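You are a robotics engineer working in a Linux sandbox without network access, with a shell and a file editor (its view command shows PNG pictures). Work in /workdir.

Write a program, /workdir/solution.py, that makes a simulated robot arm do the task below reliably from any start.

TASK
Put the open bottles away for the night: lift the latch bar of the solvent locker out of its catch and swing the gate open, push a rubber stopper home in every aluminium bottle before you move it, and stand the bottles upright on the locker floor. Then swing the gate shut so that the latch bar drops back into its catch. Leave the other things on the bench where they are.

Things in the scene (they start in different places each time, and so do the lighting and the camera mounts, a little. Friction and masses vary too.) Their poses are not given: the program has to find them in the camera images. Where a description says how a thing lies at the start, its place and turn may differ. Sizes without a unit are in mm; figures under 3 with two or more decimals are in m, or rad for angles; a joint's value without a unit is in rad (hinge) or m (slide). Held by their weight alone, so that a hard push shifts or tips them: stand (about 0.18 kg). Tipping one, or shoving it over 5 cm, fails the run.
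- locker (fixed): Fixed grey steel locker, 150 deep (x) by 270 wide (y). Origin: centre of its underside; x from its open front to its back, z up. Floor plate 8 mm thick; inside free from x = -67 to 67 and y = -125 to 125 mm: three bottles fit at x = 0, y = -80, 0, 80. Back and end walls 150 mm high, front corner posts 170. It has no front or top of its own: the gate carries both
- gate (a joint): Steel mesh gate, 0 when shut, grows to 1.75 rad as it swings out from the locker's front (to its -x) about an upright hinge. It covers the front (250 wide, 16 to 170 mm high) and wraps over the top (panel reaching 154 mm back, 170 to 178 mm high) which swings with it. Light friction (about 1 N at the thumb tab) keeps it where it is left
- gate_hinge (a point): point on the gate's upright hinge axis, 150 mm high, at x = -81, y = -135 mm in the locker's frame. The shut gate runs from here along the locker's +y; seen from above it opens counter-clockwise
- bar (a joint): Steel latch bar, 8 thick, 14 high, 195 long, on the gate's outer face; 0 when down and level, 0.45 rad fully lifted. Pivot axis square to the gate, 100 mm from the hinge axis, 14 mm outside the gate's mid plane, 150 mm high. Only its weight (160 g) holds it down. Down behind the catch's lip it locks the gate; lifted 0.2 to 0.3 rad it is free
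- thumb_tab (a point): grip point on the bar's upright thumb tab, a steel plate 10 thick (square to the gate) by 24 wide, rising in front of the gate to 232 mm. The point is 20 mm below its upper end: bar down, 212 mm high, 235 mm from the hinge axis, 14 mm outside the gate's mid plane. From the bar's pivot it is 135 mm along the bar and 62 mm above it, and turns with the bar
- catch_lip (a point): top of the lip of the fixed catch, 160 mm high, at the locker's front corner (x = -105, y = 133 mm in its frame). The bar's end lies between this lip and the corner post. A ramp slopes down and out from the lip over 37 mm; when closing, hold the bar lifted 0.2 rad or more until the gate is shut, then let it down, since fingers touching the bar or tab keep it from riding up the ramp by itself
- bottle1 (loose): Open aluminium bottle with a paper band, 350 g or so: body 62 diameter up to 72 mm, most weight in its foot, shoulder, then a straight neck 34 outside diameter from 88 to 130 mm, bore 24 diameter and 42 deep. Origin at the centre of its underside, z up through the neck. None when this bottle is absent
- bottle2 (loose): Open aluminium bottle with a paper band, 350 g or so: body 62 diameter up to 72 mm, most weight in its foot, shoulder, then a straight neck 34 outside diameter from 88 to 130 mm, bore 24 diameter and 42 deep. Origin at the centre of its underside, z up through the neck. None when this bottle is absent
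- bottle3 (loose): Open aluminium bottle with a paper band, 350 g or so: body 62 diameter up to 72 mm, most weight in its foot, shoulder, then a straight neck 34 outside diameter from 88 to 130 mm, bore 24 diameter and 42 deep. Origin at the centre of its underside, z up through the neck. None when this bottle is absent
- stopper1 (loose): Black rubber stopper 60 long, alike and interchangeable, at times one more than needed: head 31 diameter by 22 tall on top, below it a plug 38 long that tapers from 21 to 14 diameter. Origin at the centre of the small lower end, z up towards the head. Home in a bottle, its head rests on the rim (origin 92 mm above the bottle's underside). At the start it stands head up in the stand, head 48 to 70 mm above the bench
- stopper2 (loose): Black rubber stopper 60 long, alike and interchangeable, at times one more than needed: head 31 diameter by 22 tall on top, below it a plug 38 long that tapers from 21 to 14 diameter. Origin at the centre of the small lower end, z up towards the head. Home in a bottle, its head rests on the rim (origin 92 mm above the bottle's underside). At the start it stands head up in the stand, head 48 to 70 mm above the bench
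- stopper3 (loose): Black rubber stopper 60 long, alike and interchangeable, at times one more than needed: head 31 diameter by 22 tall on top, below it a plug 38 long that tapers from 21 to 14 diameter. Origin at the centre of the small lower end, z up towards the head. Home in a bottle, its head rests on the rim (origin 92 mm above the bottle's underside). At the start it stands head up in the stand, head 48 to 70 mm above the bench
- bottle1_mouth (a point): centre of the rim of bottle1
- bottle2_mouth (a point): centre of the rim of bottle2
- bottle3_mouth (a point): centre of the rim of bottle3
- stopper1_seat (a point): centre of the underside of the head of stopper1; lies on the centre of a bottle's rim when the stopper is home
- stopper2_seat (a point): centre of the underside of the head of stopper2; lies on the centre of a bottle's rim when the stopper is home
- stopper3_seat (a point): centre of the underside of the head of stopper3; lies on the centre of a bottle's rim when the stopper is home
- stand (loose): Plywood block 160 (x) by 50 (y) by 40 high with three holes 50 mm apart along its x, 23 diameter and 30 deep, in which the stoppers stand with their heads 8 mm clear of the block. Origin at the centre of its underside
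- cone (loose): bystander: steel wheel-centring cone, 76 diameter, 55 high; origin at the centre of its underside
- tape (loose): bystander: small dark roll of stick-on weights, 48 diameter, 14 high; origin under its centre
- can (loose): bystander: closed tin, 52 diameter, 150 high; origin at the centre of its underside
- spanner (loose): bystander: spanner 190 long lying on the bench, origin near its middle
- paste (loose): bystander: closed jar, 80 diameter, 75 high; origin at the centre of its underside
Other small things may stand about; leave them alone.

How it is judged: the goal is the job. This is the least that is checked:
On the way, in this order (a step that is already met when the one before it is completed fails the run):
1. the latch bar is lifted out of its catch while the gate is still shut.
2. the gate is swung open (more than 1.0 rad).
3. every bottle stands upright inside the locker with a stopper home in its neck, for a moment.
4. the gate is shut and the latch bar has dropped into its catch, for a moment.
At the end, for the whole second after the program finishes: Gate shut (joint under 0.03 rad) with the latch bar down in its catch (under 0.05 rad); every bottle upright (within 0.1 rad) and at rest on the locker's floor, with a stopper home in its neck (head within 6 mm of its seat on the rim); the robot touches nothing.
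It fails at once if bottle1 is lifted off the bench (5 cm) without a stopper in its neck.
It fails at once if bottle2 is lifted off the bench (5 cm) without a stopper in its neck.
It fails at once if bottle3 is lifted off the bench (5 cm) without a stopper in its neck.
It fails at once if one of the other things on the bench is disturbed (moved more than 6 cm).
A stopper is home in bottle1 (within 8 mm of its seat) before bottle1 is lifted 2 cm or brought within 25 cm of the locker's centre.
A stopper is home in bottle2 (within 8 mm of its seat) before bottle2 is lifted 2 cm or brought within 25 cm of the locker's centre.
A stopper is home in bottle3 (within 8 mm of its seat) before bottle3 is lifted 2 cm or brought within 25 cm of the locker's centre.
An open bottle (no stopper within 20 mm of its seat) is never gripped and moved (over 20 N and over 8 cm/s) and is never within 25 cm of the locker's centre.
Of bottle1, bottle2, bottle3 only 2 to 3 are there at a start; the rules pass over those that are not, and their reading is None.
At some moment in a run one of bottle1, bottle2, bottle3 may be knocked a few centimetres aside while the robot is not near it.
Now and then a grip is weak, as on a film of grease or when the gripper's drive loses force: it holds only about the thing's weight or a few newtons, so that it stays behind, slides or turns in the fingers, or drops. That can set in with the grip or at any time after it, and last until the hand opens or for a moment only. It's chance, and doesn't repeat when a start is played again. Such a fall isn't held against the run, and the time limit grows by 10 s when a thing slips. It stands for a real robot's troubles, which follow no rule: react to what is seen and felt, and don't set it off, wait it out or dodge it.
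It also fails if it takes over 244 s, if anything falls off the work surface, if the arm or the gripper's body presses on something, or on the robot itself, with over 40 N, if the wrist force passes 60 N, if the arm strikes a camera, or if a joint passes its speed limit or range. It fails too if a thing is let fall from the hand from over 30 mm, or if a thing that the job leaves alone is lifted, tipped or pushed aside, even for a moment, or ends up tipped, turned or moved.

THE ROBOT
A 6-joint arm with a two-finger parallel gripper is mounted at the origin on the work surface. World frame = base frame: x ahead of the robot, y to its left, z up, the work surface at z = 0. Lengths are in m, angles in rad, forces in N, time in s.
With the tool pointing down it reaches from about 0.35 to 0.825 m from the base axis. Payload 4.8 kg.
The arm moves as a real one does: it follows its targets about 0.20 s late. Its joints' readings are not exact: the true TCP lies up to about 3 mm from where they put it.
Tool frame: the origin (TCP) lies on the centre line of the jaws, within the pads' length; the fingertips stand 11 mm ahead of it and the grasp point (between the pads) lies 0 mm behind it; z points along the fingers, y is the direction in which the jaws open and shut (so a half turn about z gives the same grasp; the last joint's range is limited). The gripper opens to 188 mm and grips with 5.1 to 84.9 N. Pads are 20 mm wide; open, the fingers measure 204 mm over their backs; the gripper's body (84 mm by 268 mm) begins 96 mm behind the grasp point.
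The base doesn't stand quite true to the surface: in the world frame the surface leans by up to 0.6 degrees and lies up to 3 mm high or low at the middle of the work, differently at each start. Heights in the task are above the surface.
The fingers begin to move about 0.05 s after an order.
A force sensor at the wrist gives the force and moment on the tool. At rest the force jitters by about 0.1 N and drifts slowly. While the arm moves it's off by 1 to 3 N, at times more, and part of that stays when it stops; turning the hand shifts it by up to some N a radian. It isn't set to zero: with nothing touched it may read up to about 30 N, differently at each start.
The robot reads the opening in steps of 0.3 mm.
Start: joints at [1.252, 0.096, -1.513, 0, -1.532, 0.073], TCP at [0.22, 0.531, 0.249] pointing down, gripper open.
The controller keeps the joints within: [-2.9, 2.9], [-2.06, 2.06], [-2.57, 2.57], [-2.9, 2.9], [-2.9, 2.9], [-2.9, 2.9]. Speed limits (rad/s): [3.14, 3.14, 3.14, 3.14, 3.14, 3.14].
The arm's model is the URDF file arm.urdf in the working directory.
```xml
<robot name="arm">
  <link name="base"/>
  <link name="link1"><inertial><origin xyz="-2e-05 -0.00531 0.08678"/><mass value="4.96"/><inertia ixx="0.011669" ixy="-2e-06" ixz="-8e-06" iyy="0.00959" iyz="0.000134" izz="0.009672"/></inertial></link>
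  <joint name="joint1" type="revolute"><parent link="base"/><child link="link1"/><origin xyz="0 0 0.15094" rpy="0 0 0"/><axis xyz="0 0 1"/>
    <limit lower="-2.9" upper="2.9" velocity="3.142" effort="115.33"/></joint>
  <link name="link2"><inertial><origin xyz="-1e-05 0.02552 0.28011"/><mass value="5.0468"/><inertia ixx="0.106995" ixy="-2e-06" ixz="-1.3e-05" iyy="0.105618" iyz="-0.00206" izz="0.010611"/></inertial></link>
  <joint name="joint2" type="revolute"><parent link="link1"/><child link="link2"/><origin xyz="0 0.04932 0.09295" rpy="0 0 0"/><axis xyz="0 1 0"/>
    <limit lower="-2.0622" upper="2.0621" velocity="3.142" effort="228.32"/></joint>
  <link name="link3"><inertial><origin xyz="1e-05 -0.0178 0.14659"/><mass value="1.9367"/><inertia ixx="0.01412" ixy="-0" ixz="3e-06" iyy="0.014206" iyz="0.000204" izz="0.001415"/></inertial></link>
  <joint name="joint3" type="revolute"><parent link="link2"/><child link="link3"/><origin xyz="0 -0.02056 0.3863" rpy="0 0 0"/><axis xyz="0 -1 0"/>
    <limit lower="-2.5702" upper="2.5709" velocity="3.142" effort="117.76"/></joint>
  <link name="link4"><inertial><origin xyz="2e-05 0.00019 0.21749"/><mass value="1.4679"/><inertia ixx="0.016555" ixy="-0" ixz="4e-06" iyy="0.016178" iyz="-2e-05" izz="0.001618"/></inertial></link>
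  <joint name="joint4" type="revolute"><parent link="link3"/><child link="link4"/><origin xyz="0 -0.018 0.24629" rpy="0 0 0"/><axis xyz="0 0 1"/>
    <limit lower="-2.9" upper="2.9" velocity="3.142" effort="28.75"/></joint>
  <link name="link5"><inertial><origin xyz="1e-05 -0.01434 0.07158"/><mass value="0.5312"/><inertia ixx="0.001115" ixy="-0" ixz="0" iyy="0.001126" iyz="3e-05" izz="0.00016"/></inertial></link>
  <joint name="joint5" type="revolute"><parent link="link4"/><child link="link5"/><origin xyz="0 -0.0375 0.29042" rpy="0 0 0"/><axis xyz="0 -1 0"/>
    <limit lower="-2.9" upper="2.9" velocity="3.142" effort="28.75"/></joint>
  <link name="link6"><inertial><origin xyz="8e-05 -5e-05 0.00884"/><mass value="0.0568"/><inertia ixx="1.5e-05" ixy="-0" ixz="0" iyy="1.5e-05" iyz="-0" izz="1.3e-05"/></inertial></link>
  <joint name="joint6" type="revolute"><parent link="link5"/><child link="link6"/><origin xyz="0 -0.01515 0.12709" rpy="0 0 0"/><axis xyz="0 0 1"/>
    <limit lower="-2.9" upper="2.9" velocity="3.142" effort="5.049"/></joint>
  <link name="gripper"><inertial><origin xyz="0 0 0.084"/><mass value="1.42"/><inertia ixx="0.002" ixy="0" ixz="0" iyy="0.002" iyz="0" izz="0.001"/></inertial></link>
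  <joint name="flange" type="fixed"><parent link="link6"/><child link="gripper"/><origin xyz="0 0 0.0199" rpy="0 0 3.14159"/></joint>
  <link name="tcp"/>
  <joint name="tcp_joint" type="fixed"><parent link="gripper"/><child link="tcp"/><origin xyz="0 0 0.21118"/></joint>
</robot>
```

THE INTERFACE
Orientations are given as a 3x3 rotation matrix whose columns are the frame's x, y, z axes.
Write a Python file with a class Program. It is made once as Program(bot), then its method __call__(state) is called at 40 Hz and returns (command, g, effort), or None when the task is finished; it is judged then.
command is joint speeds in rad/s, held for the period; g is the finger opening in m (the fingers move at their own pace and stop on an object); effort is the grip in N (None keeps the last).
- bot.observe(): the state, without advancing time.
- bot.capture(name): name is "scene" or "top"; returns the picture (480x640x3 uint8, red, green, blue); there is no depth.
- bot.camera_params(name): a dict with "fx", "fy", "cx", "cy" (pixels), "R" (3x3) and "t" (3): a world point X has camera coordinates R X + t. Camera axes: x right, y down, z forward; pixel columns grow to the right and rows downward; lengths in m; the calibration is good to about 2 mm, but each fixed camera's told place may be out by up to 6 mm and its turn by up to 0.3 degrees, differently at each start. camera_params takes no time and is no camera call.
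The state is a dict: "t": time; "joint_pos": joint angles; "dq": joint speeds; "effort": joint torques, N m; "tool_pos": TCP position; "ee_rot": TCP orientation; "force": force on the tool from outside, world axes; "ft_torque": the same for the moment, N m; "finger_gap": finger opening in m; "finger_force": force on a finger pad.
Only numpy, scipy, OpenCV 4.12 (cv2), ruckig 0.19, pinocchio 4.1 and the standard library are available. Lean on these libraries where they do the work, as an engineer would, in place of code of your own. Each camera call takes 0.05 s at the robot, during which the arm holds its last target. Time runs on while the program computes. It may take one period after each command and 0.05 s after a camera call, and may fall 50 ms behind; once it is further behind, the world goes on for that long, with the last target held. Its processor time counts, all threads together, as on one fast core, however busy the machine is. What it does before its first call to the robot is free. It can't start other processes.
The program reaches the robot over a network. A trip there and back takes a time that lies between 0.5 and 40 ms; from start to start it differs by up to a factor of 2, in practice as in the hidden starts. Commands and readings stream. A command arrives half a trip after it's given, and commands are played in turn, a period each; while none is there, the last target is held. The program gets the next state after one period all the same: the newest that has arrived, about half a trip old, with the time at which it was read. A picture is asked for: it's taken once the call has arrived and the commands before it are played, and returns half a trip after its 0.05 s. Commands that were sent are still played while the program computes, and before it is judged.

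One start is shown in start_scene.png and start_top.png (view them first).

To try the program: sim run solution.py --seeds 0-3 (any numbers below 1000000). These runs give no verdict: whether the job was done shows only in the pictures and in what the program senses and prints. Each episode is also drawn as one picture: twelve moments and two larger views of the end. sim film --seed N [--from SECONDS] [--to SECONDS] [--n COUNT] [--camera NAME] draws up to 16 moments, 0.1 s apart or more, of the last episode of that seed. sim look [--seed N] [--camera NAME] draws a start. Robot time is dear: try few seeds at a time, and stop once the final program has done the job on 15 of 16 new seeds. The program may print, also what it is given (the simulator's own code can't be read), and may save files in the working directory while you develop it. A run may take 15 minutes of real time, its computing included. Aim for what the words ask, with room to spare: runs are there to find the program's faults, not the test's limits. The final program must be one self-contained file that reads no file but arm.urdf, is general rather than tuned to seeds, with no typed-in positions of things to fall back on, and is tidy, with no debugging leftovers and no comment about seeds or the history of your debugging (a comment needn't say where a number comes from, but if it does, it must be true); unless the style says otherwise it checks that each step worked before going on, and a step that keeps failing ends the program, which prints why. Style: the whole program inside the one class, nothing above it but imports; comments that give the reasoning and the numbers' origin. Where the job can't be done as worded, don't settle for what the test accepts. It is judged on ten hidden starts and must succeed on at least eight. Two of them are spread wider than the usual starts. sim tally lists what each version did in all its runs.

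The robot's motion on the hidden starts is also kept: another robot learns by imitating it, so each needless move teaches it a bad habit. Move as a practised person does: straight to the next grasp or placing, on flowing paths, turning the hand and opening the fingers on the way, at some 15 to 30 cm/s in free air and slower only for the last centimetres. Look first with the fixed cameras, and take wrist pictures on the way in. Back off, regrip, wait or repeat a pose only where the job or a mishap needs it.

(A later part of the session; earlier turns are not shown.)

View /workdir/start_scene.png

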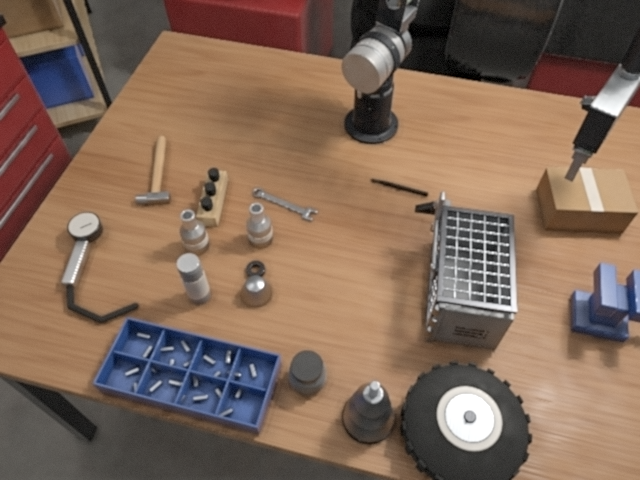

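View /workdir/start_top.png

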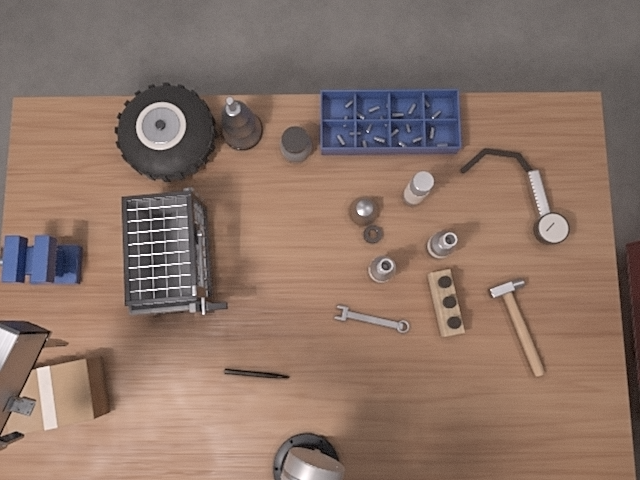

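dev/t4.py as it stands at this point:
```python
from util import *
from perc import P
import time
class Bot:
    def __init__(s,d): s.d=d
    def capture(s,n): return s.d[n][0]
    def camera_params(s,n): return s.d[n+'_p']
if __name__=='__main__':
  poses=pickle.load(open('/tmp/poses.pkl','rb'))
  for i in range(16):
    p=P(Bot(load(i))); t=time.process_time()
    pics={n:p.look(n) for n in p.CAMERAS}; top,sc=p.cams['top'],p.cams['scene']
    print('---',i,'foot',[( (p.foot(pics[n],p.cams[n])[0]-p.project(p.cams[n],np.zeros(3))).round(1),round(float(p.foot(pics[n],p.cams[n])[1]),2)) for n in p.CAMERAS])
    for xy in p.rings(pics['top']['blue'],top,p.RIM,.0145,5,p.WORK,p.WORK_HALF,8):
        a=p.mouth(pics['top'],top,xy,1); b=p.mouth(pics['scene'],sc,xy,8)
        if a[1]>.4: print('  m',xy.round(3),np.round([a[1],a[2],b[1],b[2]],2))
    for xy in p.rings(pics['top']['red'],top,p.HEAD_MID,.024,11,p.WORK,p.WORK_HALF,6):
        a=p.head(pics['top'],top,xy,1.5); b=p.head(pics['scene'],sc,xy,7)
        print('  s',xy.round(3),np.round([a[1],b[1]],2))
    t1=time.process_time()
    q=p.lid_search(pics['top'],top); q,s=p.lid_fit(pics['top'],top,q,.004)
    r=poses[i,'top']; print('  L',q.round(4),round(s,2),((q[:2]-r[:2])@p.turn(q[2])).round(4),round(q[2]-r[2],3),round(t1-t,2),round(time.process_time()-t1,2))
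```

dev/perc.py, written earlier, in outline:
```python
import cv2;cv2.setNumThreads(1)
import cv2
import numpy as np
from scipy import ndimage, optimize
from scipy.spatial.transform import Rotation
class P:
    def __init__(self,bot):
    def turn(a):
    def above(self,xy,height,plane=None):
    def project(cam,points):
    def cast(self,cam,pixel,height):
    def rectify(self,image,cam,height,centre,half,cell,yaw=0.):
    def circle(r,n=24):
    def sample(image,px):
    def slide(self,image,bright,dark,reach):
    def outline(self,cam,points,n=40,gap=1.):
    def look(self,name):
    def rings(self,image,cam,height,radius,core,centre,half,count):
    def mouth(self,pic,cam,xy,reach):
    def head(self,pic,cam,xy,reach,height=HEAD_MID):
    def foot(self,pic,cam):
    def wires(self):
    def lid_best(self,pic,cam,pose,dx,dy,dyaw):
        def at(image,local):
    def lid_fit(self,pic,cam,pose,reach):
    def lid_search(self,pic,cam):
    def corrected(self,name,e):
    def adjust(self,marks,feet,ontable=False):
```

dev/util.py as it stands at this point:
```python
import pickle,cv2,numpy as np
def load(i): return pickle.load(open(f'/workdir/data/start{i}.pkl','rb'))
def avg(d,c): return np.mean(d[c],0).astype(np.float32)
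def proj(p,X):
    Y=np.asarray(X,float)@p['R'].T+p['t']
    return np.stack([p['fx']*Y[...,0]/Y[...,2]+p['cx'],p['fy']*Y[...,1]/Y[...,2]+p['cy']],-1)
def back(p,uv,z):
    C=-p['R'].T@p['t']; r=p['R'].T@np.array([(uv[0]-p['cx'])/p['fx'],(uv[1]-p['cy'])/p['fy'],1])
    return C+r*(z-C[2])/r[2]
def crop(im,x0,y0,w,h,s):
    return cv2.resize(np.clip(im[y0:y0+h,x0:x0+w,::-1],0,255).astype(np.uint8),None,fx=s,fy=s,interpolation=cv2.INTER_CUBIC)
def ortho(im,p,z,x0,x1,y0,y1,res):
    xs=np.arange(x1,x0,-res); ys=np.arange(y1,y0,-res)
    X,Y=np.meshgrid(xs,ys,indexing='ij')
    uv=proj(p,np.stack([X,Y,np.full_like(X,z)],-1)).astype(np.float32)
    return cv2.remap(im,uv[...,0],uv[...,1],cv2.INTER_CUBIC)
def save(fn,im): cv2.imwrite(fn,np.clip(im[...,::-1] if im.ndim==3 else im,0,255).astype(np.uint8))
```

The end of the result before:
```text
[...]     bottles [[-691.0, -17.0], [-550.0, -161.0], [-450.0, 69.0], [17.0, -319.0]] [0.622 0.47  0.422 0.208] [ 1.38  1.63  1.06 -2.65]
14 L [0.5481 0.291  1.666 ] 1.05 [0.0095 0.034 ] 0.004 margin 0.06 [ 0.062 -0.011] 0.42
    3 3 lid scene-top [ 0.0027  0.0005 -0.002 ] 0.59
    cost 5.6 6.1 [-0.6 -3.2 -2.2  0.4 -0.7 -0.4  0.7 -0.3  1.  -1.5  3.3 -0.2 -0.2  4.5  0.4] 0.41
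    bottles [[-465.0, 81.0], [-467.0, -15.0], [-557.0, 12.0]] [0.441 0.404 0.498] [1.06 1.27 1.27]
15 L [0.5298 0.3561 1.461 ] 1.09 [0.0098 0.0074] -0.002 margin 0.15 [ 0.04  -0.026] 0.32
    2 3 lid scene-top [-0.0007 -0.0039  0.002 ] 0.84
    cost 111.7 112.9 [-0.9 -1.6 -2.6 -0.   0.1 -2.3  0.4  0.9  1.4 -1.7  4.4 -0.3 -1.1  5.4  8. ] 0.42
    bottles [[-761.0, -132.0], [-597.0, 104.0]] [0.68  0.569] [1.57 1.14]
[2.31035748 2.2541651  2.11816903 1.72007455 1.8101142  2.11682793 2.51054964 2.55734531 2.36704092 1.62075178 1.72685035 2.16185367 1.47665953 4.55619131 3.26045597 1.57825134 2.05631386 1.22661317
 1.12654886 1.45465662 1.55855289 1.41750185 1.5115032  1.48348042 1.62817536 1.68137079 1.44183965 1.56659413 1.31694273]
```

```bash
cd /workdir/dev; cat > t7.py <<'E'
from t4 import *
np.set_printoptions(linewidth=200,suppress=True)
tiles=[];masks=[]
for i in range(16):
    p=P(Bot(load(i)))
    pics={n:p.look(n) for n in p.CAMERAS}
    feet={n:p.foot(pics[n],p.told[n])[0] for n in p.CAMERAS}
    q,s=p.lid_search(pics['top'],p.cams['top'])
    marks=[(q[:2],.176,{n:p.project(p.cams[n],p.above(q[:2],.176)) for n in p.CAMERAS})]
    import pickle; m,feet,_,nb=pickle.load(open('/tmp/all.pkl','rb'))[i]
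    p.adjust([x for x in m if np.linalg.norm(x[0])<.83][:-2],feet)
    t=time.process_time()
    M={}
    for n in p.CAMERAS:
        v,_=p.rectify(pics[n]['tint'],p.cams[n],0.,p.WORK,(.25,.55),.01)
        M[n]=np.float32(pics[n]['tint']<.5*np.median(v))
    H=0
    for z in np.arange(.01,.17,.01):
        a,b=[p.rectify(M[n],p.cams[n],z,p.WORK,p.WORK_HALF,.004)[0]>.5 for n in p.CAMERAS]
        H=np.maximum(H,z*cv2.morphologyEx(np.uint8(a&b),cv2.MORPH_OPEN,np.ones((2,2))))
    print(time.process_time()-t)
    o,_=p.rectify(load(i)['top'][0],p.cams['top'],0.04,p.WORK,p.WORK_HALF,.004)
    c=cv2.applyColorMap(np.uint8(H/.16*255),cv2.COLORMAP_JET)[...,::-1]
    o=np.where(H[...,None]>0,.3*o+.7*c,o)
    tiles.append(cv2.resize(o[::-1,::-1],None,fx=1.55,fy=1.55,interpolation=0))
    if i in(4,8,12): masks.append(np.vstack([M[n]*255 for n in p.CAMERAS]))
save('/tmp/a.png',np.vstack([np.hstack(tiles[k:k+4]) for k in range(0,16,4)]))
save('/tmp/b.png',np.hstack(masks))
E
python3 t7.py | tail -2
```

View /tmp/a.png

View /tmp/b.png

```text
0.042092257999998495
0.04346078999999925
```

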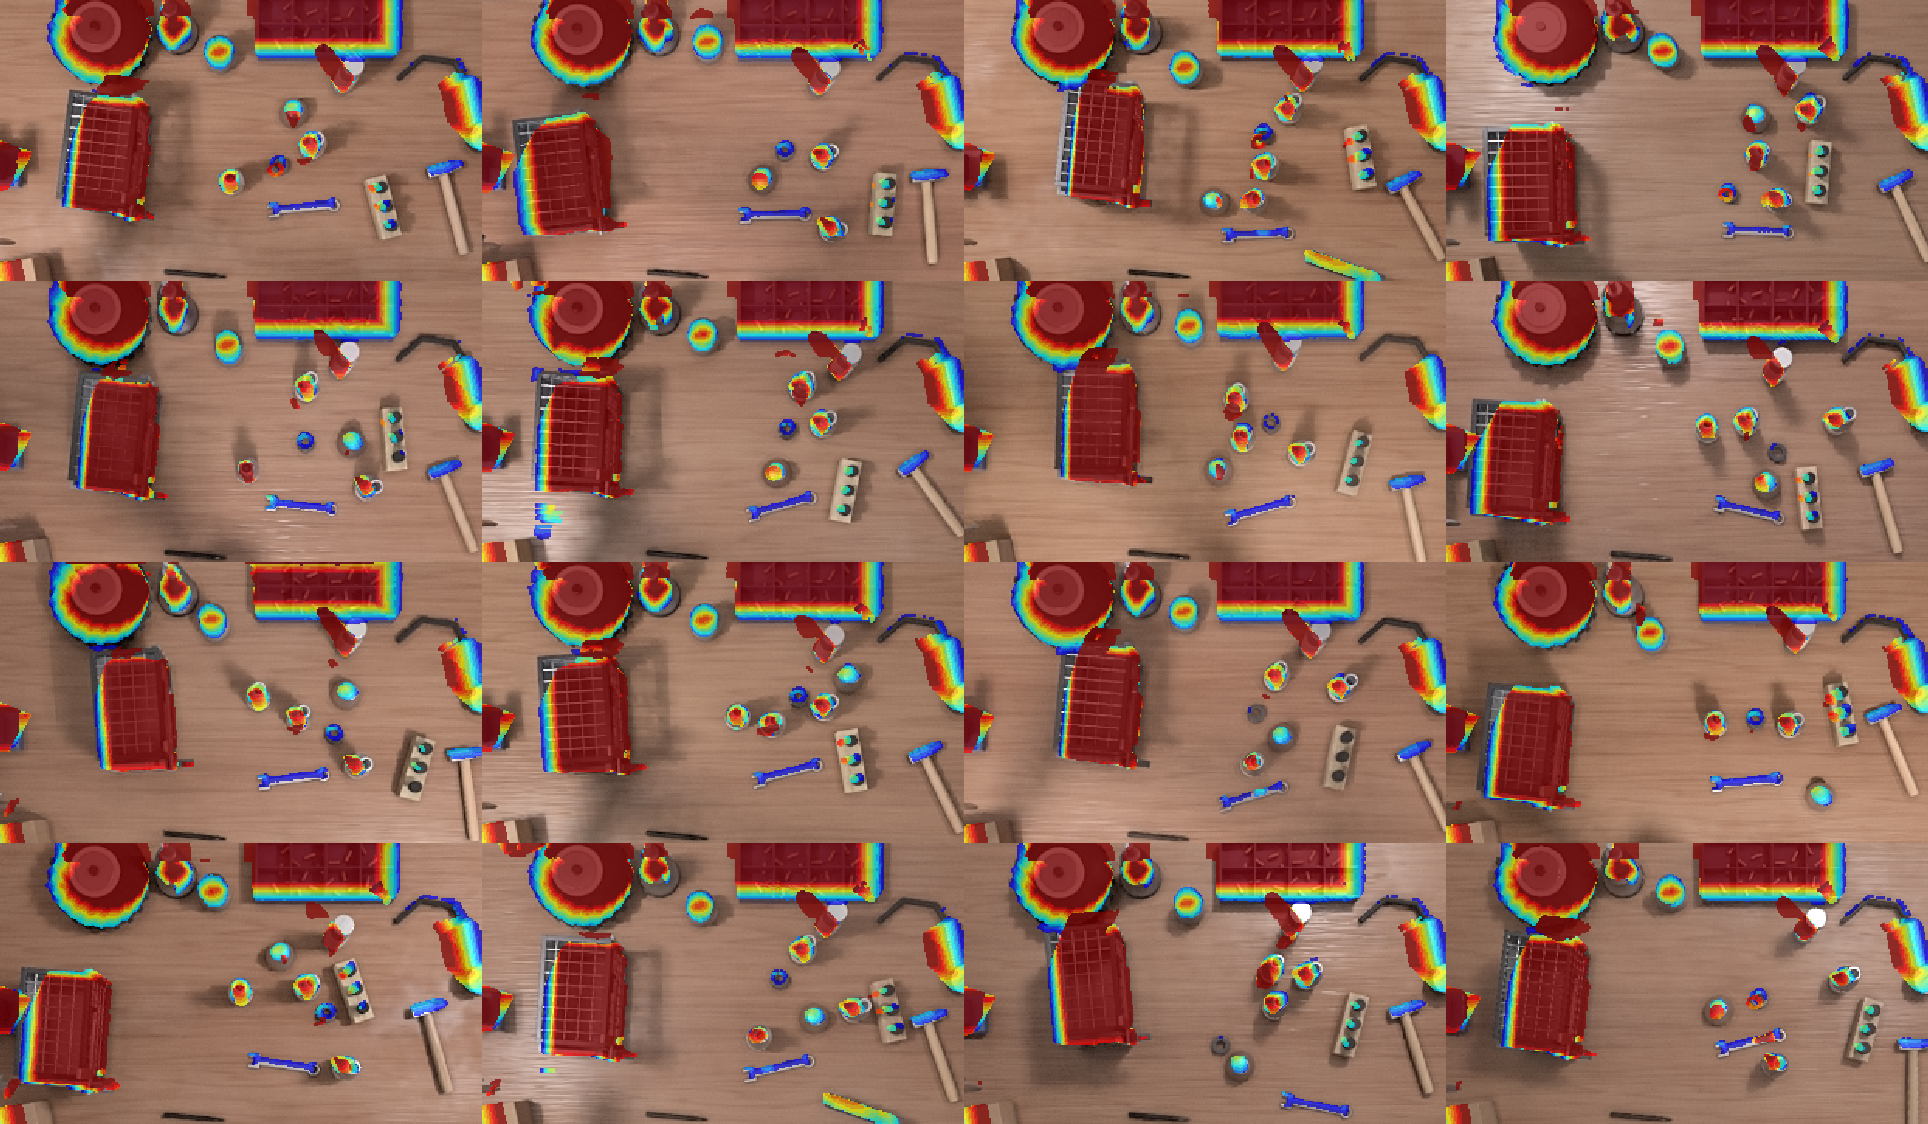

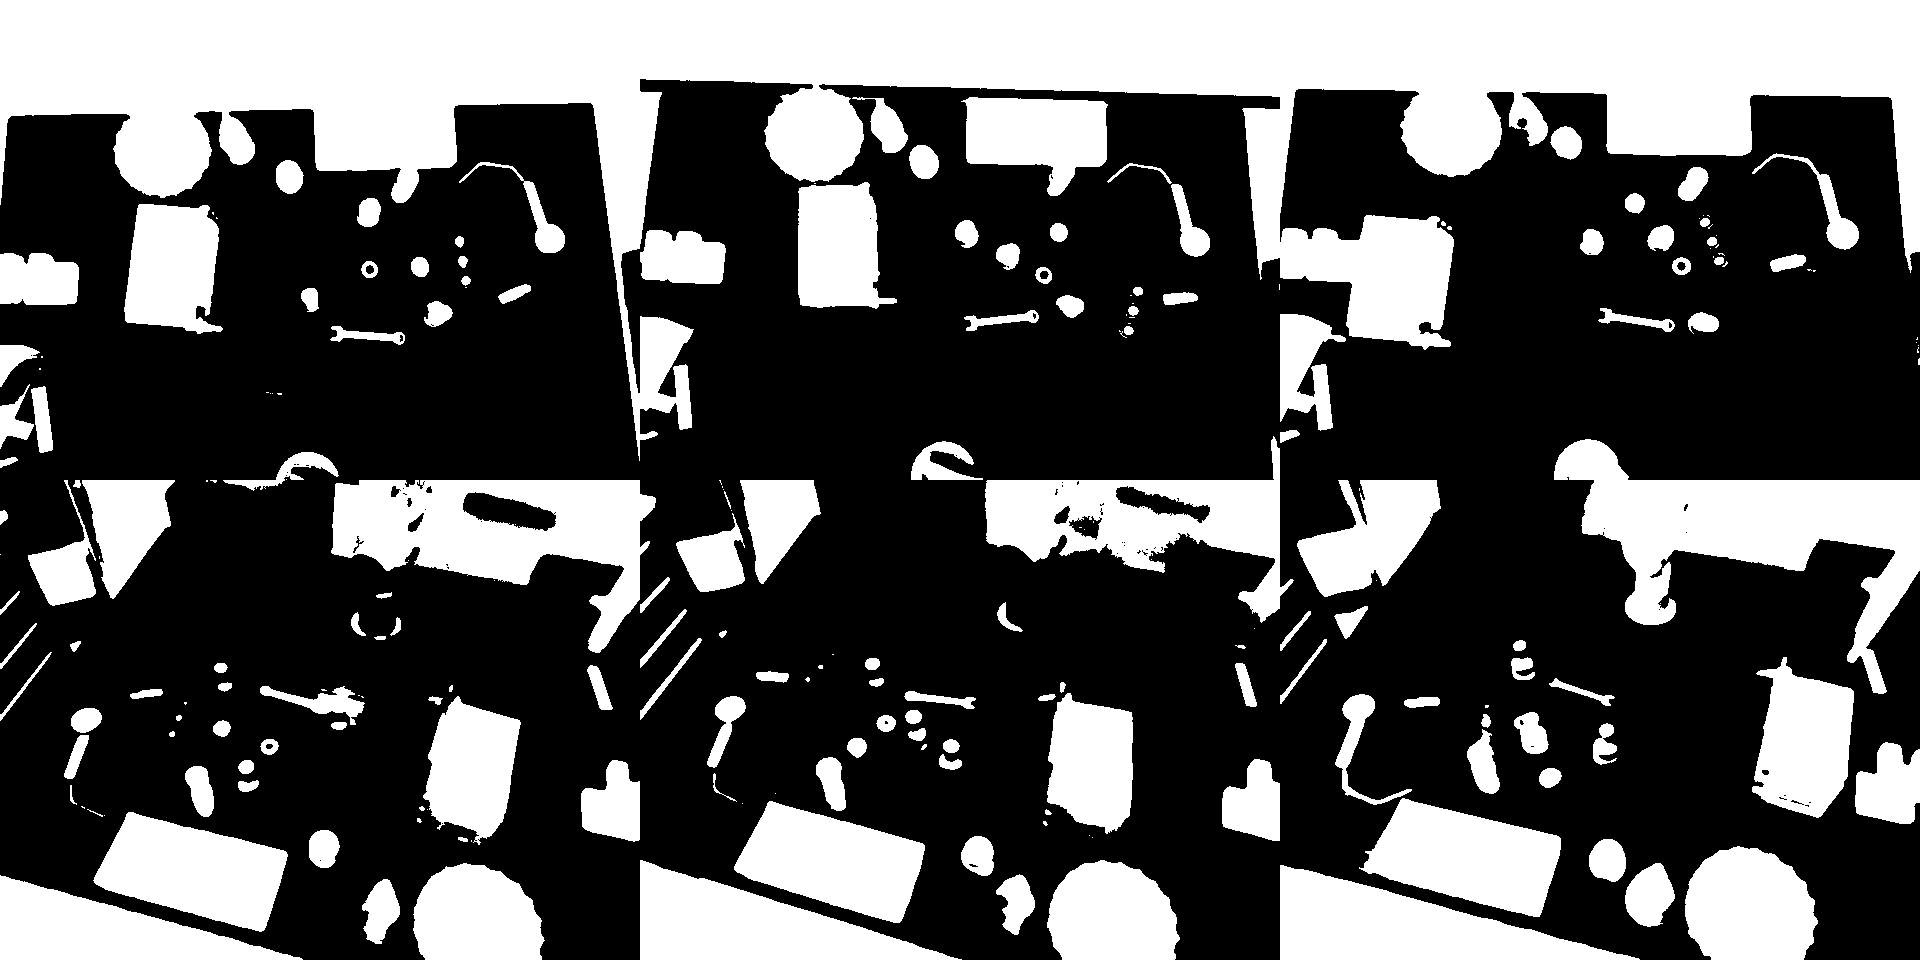

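```bash
cd /workdir/dev; cat > exp1.py <<'E'
import sys; sys.path.insert(0,'/workdir/dev')
import numpy as np, pinocchio as pin, pickle, time, cv2
from perc import P
from scipy.spatial.transform import Rotation
class Program(P):
    def __init__(s,bot):
        s.model=pin.buildModelFromUrdf('/workdir/arm.urdf'); s.data=s.model.createData(); s.tcp=s.model.getFrameId('tcp')
        super().__init__(bot); s.gen=s.job(); s.q=None; s.g=.188; s.e=15; s.log=[]; s.pics=[]; s.tag=''
    def __call__(s,st):
        s.st=st
        if s.q is None: s.q=st['joint_pos'].copy(); s.pos=st['tool_pos'].copy(); s.rot=st['ee_rot'].copy()
        try: next(s.gen)
        except StopIteration:
            pickle.dump((s.log,s.pics,s.cams,s.plane,s.told,s.info),open('/workdir/data/exp1.pkl','wb')); return None
        q=s.q.copy()
        for _ in range(3):
            J=pin.computeFrameJacobian(s.model,s.data,q,s.tcp,pin.LOCAL_WORLD_ALIGNED); pin.framesForwardKinematics(s.model,s.data,q); T=s.data.oMf[s.tcp]
            q=q+np.linalg.solve(J,np.r_[s.pos-T.translation,pin.log3(s.rot@T.rotation.T)])
        v=(q-s.q)*40; s.q=q; s.log.append(dict(st,qc=q,pc=s.pos.copy(),g=s.g,e=s.e,tag=s.tag))
        return v,s.g,s.e
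    def snap(s,tag):
        s.pics.append((tag,s.st,{n:s.bot.capture(n) for n in s.CAMERAS},s.bot.observe()))
    def wait(s,t):
        for _ in range(int(t*40)): yield
    def down(s,yaw): return np.array([[np.cos(yaw),np.sin(yaw),0],[np.sin(yaw),-np.cos(yaw),0],[0,0,-1]])
    def go(s,p,R=None,v=.25,stop=None):
        p0,R0=s.pos.copy(),s.rot.copy(); w=pin.log3((R0 if R is None else R)@R0.T)
        n=int(40*max(.4,1.5*np.linalg.norm(p-p0)/v,np.linalg.norm(w)))
        for k in range(1,n+1):
            a=k/n; a=a*a*(3-2*a); s.pos=p0+a*(p-p0); s.rot=pin.exp3(a*w)@R0; yield
            if stop and stop(): return
    def tab(s,th,b):
        a=s.L[2]+th; d=np.array([-np.sin(a),np.cos(a)]); bk=np.array([np.cos(a),np.sin(a)])
        xy=s.L[:2]+s.turn(s.L[2])@(-.081,-.135)+d*(.1+.135*np.cos(b)-.062*np.sin(b))-.014*bk
        z=np.append(np.sin(b)*d,-np.cos(b)); y=np.append(-bk,0)
        return s.above(xy,.15+.135*np.sin(b)+.062*np.cos(b)),np.stack([np.cross(y,z),y,z],1)
    def gate(s,a,b,T):
        for k in range(1,int(T*40)+1):
            u=k/int(T*40);u=u*u*(3-2*u); s.pos,s.rot=s.tab(*(np.array(a)+u*(np.array(b)-a))); yield
    def job(p):
        pics={n:p.look(n) for n in p.CAMERAS}; top,sc=p.cams['top'],p.cams['scene']
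        q,s=p.lid_search(pics['top'],top); marks=[]
        for xy in p.rings(pics['top']['blue'],top,p.RIM,.0145,5,p.WORK,p.WORK_HALF,30):
            if np.linalg.norm(xy-q[:2])<.24 or np.linalg.norm(xy)>.83: continue
            a=p.mouth(pics['top'],top,xy,1)
            if a[1]<.8 or abs(a[2])>.2: continue
            b=p.mouth(pics['scene'],sc,xy,8)
            marks.append((xy,p.RIM,dict(top=a[0],scene=b[0])))
        nb=len(marks)
        for xy in p.rings(pics['top']['red'],top,p.HEAD_MID,.024,11,p.WORK,p.WORK_HALF,6):
            a=p.head(pics['top'],top,xy,1.5); b=p.head(pics['scene'],sc,xy,7)
            if a[1]>.55 and b[1]>.4: marks.append((xy,p.HEAD_MID,dict(top=a[0],scene=b[0])))
        feet={n:p.foot(pics[n],p.told[n])[0] for n in p.CAMERAS}
        sol=p.adjust(marks,feet); XY=sol.x[15:].reshape(-1,2)
        p.L=p.lid_fit(pics['top'],p.cams['top'],q,.01)[0]; p.info=(XY,nb,p.L); print(p.info,p.plane,p.bot.observe()['t'])
        up=np.array([0,0,1.]); s=p
        T,R=s.tab(0,0); s.g=.05; s.tag='totab'
        yield from s.go(s.pos+.05*up); yield from s.go(T+.08*up,R); yield from s.go(T,v=.15); yield from s.wait(.6); s.snap('tab')
        s.tag='close'; s.g=0; s.e=12; yield from s.wait(1.2)
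        s.tag='lift'; yield from s.gate((0,0),(0,.35),1.)
        s.tag='swing'; yield from s.gate((0,.35),(.5,.35),1.);yield from s.gate((.5,.35),(1.5,0),2.); yield from s.wait(.5)
        s.tag='rel'; s.g=.06; yield from s.wait(.5); yield from s.go(s.pos+.06*up); s.snap('open')
        S=XY[nb:]; ax=S[np.argmax(S[:,0])]-S[np.argmin(S[:,0])]; R=s.down(np.arctan2(ax[1],ax[0])); G=s.above(S[np.argmax(S[:,0])],.061)
        s.tag='tostand'; yield from s.go(G+.2*up,R,.3); yield from s.go(G); yield from s.wait(.6); s.snap('stand')
        s.tag='grip'; s.g=0; s.e=25; yield from s.wait(1.); s.snap('gripped')
        s.tag='carry'; yield from s.go(G+.16*up); B=XY[np.argmax(XY[:nb,0])]
        yield from s.go(s.above(B,.221)); yield from s.wait(.6); s.snap('hover');  yield from s.go(s.above(B,.185)); yield from s.wait(.6); s.snap('hover2')
        f0=s.st['force'].copy(); s.tag='insert'
        yield from s.go(s.above(B,.135),v=.02,stop=lambda:np.linalg.norm(s.st['force']-f0)>10); yield from s.wait(1.); s.snap('home')
        s.tag='rel2'; s.g=.06; yield from s.wait(.5); s.snap('released'); yield from s.go(s.above(B,.105)); yield from s.wait(.4)
        s.tag='gripb'; s.g=0; s.e=40; yield from s.wait(.8)
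        s.tag='liftb'; yield from s.go(s.pos+.03*up); yield from s.wait(.6); s.snap('lifted')
        s.tag='carryb'; yield from s.go(s.pos+(0,.03,.05));yield from s.go(s.pos+(0,.17,0)); yield from s.wait(.5)
        s.tag='set'; yield from s.go(s.pos-.065*up); f0=s.st['force'].copy()
        yield from s.go(s.pos-.02*up,v=.02,stop=lambda:(s.st['force']-f0)[2]>8); yield from s.wait(.6)
        s.g=.06; yield from s.wait(.5); yield from s.go(s.pos+.15*up); s.snap('end')
E
cd ..; sim run dev/exp1.py --seeds 1
```

```text
seed 1: ran (35.38 s, 0.09 s of it while the program computed)
  peaks (forces smoothed over 0.04 s; joint_speed as a share of its limit): {'wrist_N': 15.62, 'joint_speed': 0.33}
  printed:
    (array([[ 0.52802164, -0.25932903],
           [ 0.34016071, -0.28127655],
           [ 0.35771748, -0.41067584],
           [ 0.45725004, -0.4193257 ],
           [ 0.40775404, -0.41486367]]), 2, array([0.46644752, 0.39714067, 1.679     ])) [-0.0010557  -0.00244357  0.00263095] 0.2583
seed 1 drawn, picture: /workdir/pics/film_19_1.png
1 run
```

View /workdir/pics/film_19_1.png

```bash
cd /workdir/dev; cat >> util.py <<'E'
def plot(fn,t,panels,tags=None,W=1900,h=230):
    cols=[(200,0,0),(0,150,0),(0,0,255),(0,0,0),(200,0,200),(0,160,200)]
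    out=[]
    X=((t-t[0])/(t[-1]-t[0])*(W-70)+60).astype(int)
    for name,Y in panels:
        Y=np.asarray(Y,float).reshape(len(t),-1); im=np.full((h,W,3),255,np.uint8); lo,hi=Y.min(),Y.max()+1e-9
        f=lambda y:((hi-y)/(hi-lo)*(h-24)+16).astype(int)
        st=10**np.floor(np.log10((hi-lo)/2)); st*=2 if (hi-lo)/st>10 else 1
        for v in np.arange(np.ceil(lo/st)*st,hi,st):
            y=int(f(np.array(v))); cv2.line(im,(60,y),(W,y),(225,225,225)); cv2.putText(im,'%.4g'%round(v,6),(2,y+4),0,.4,(0,0,0))
        if tags is not None:
            for k in range(1,len(t)):
                if tags[k]!=tags[k-1]: cv2.line(im,(X[k],0),(X[k],h),(190,190,190)); cv2.putText(im,'%s %.1f'%(tags[k],t[k]),(X[k],12+12*(k%3)),0,.38,(90,90,90))
        for j in range(Y.shape[1]): cv2.polylines(im,[np.stack([X,f(Y[:,j])],1).astype(np.int32)],False,cols[j%6],1,cv2.LINE_AA)
        cv2.putText(im,name,(62,h-8),0,.55,(0,0,0),2); out.append(im)
    save(fn,np.vstack(out))
E
cat > a1.py <<'E'
from util import *
log,pics,cams,plane,told,info=pickle.load(open('../data/exp1.pkl','rb'))
A=lambda k:np.array([l[k] for l in log])
t=A('t')
plot('/tmp/a.png',t,[('pos',A('tool_pos')),('err mm',np.clip((A('tool_pos')-A('pc'))*1000,-6,6)),('F',A('force')-A('force')[0]),('M',A('ft_torque')-A('ft_torque')[0]),('gap',np.minimum(A('finger_gap'),.065)*1000),('ff',A('finger_force'))],A('tag'))
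print(np.unique(np.diff(t).round(3),return_counts=True))
for p in pics: print(p[0],p[1]['t'],p[3]['t'])
from scipy.optimize import nnls
qc,q=A('qc'),A('joint_pos'); ok=np.ones(len(t),bool)
for k in np.where(np.diff(t)>.04)[0]: ok[k:k+25]=False
ok[:30]=False
for j in (0,1,2,5):
    v=np.gradient(qc[:,j]); X=np.stack([np.roll(v,k) for k in range(24)],1); y=np.gradient(q[:,j])
    w=nnls(X[ok],y[ok])[0]; m=w@np.arange(24)/w.sum(); print(j,w.round(2),m/40,np.sqrt(w@(np.arange(24)-m)**2)/40)
E
python3 a1.py
```

View /tmp/a.png

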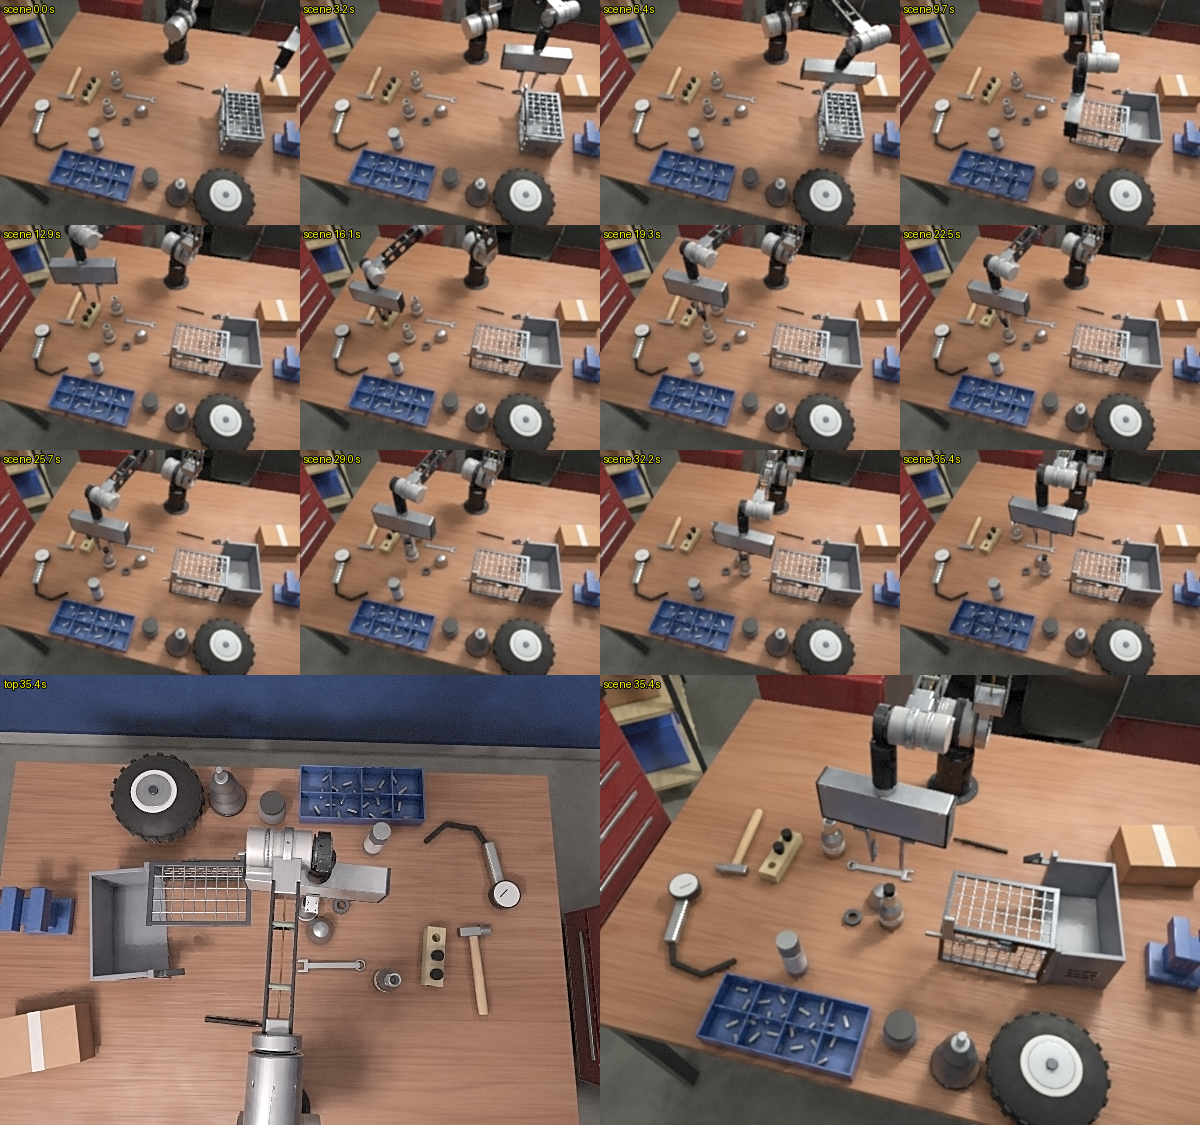

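```text
(array([0.025, 0.208, 0.217, 0.283]), array([1267,    8,    1,    1]))
tab 3.7583 3.9417
open 10.5417 10.725
stand 15.225 15.4083
gripped 16.4083 16.5917
hover 19.1667 19.3583
hover2 20.3583 20.5417
home 24.7917 24.975
released 25.475 25.6583
lifted 28.2583 28.4417
end 33.8667 34.0583
0 [0.   0.   0.   0.   0.   0.   0.   0.   0.43 0.19 0.   0.   0.04 0.13
 0.21 0.   0.   0.   0.   0.   0.   0.   0.   0.  ] 0.25621073053198046 0.06381970482667189
1 [0.03 0.   0.   0.   0.   0.   0.03 0.22 0.   0.17 0.14 0.   0.29 0.03
 0.   0.   0.   0.05 0.   0.   0.   0.   0.   0.06] 0.2637633395174543 0.10782598808957171
2 [0.   0.   0.   0.   0.   0.01 0.15 0.06 0.13 0.11 0.15 0.   0.16 0.13
 0.   0.   0.   0.   0.03 0.   0.   0.   0.   0.07] 0.265399280719276 0.10769456330259579
5 [0.   0.   0.   0.   0.   0.   0.24 0.   0.24 0.07 0.   0.18 0.03 0.
 0.11 0.03 0.   0.   0.05 0.   0.   0.   0.   0.05] 0.25920844627560335 0.11102185458172362
```

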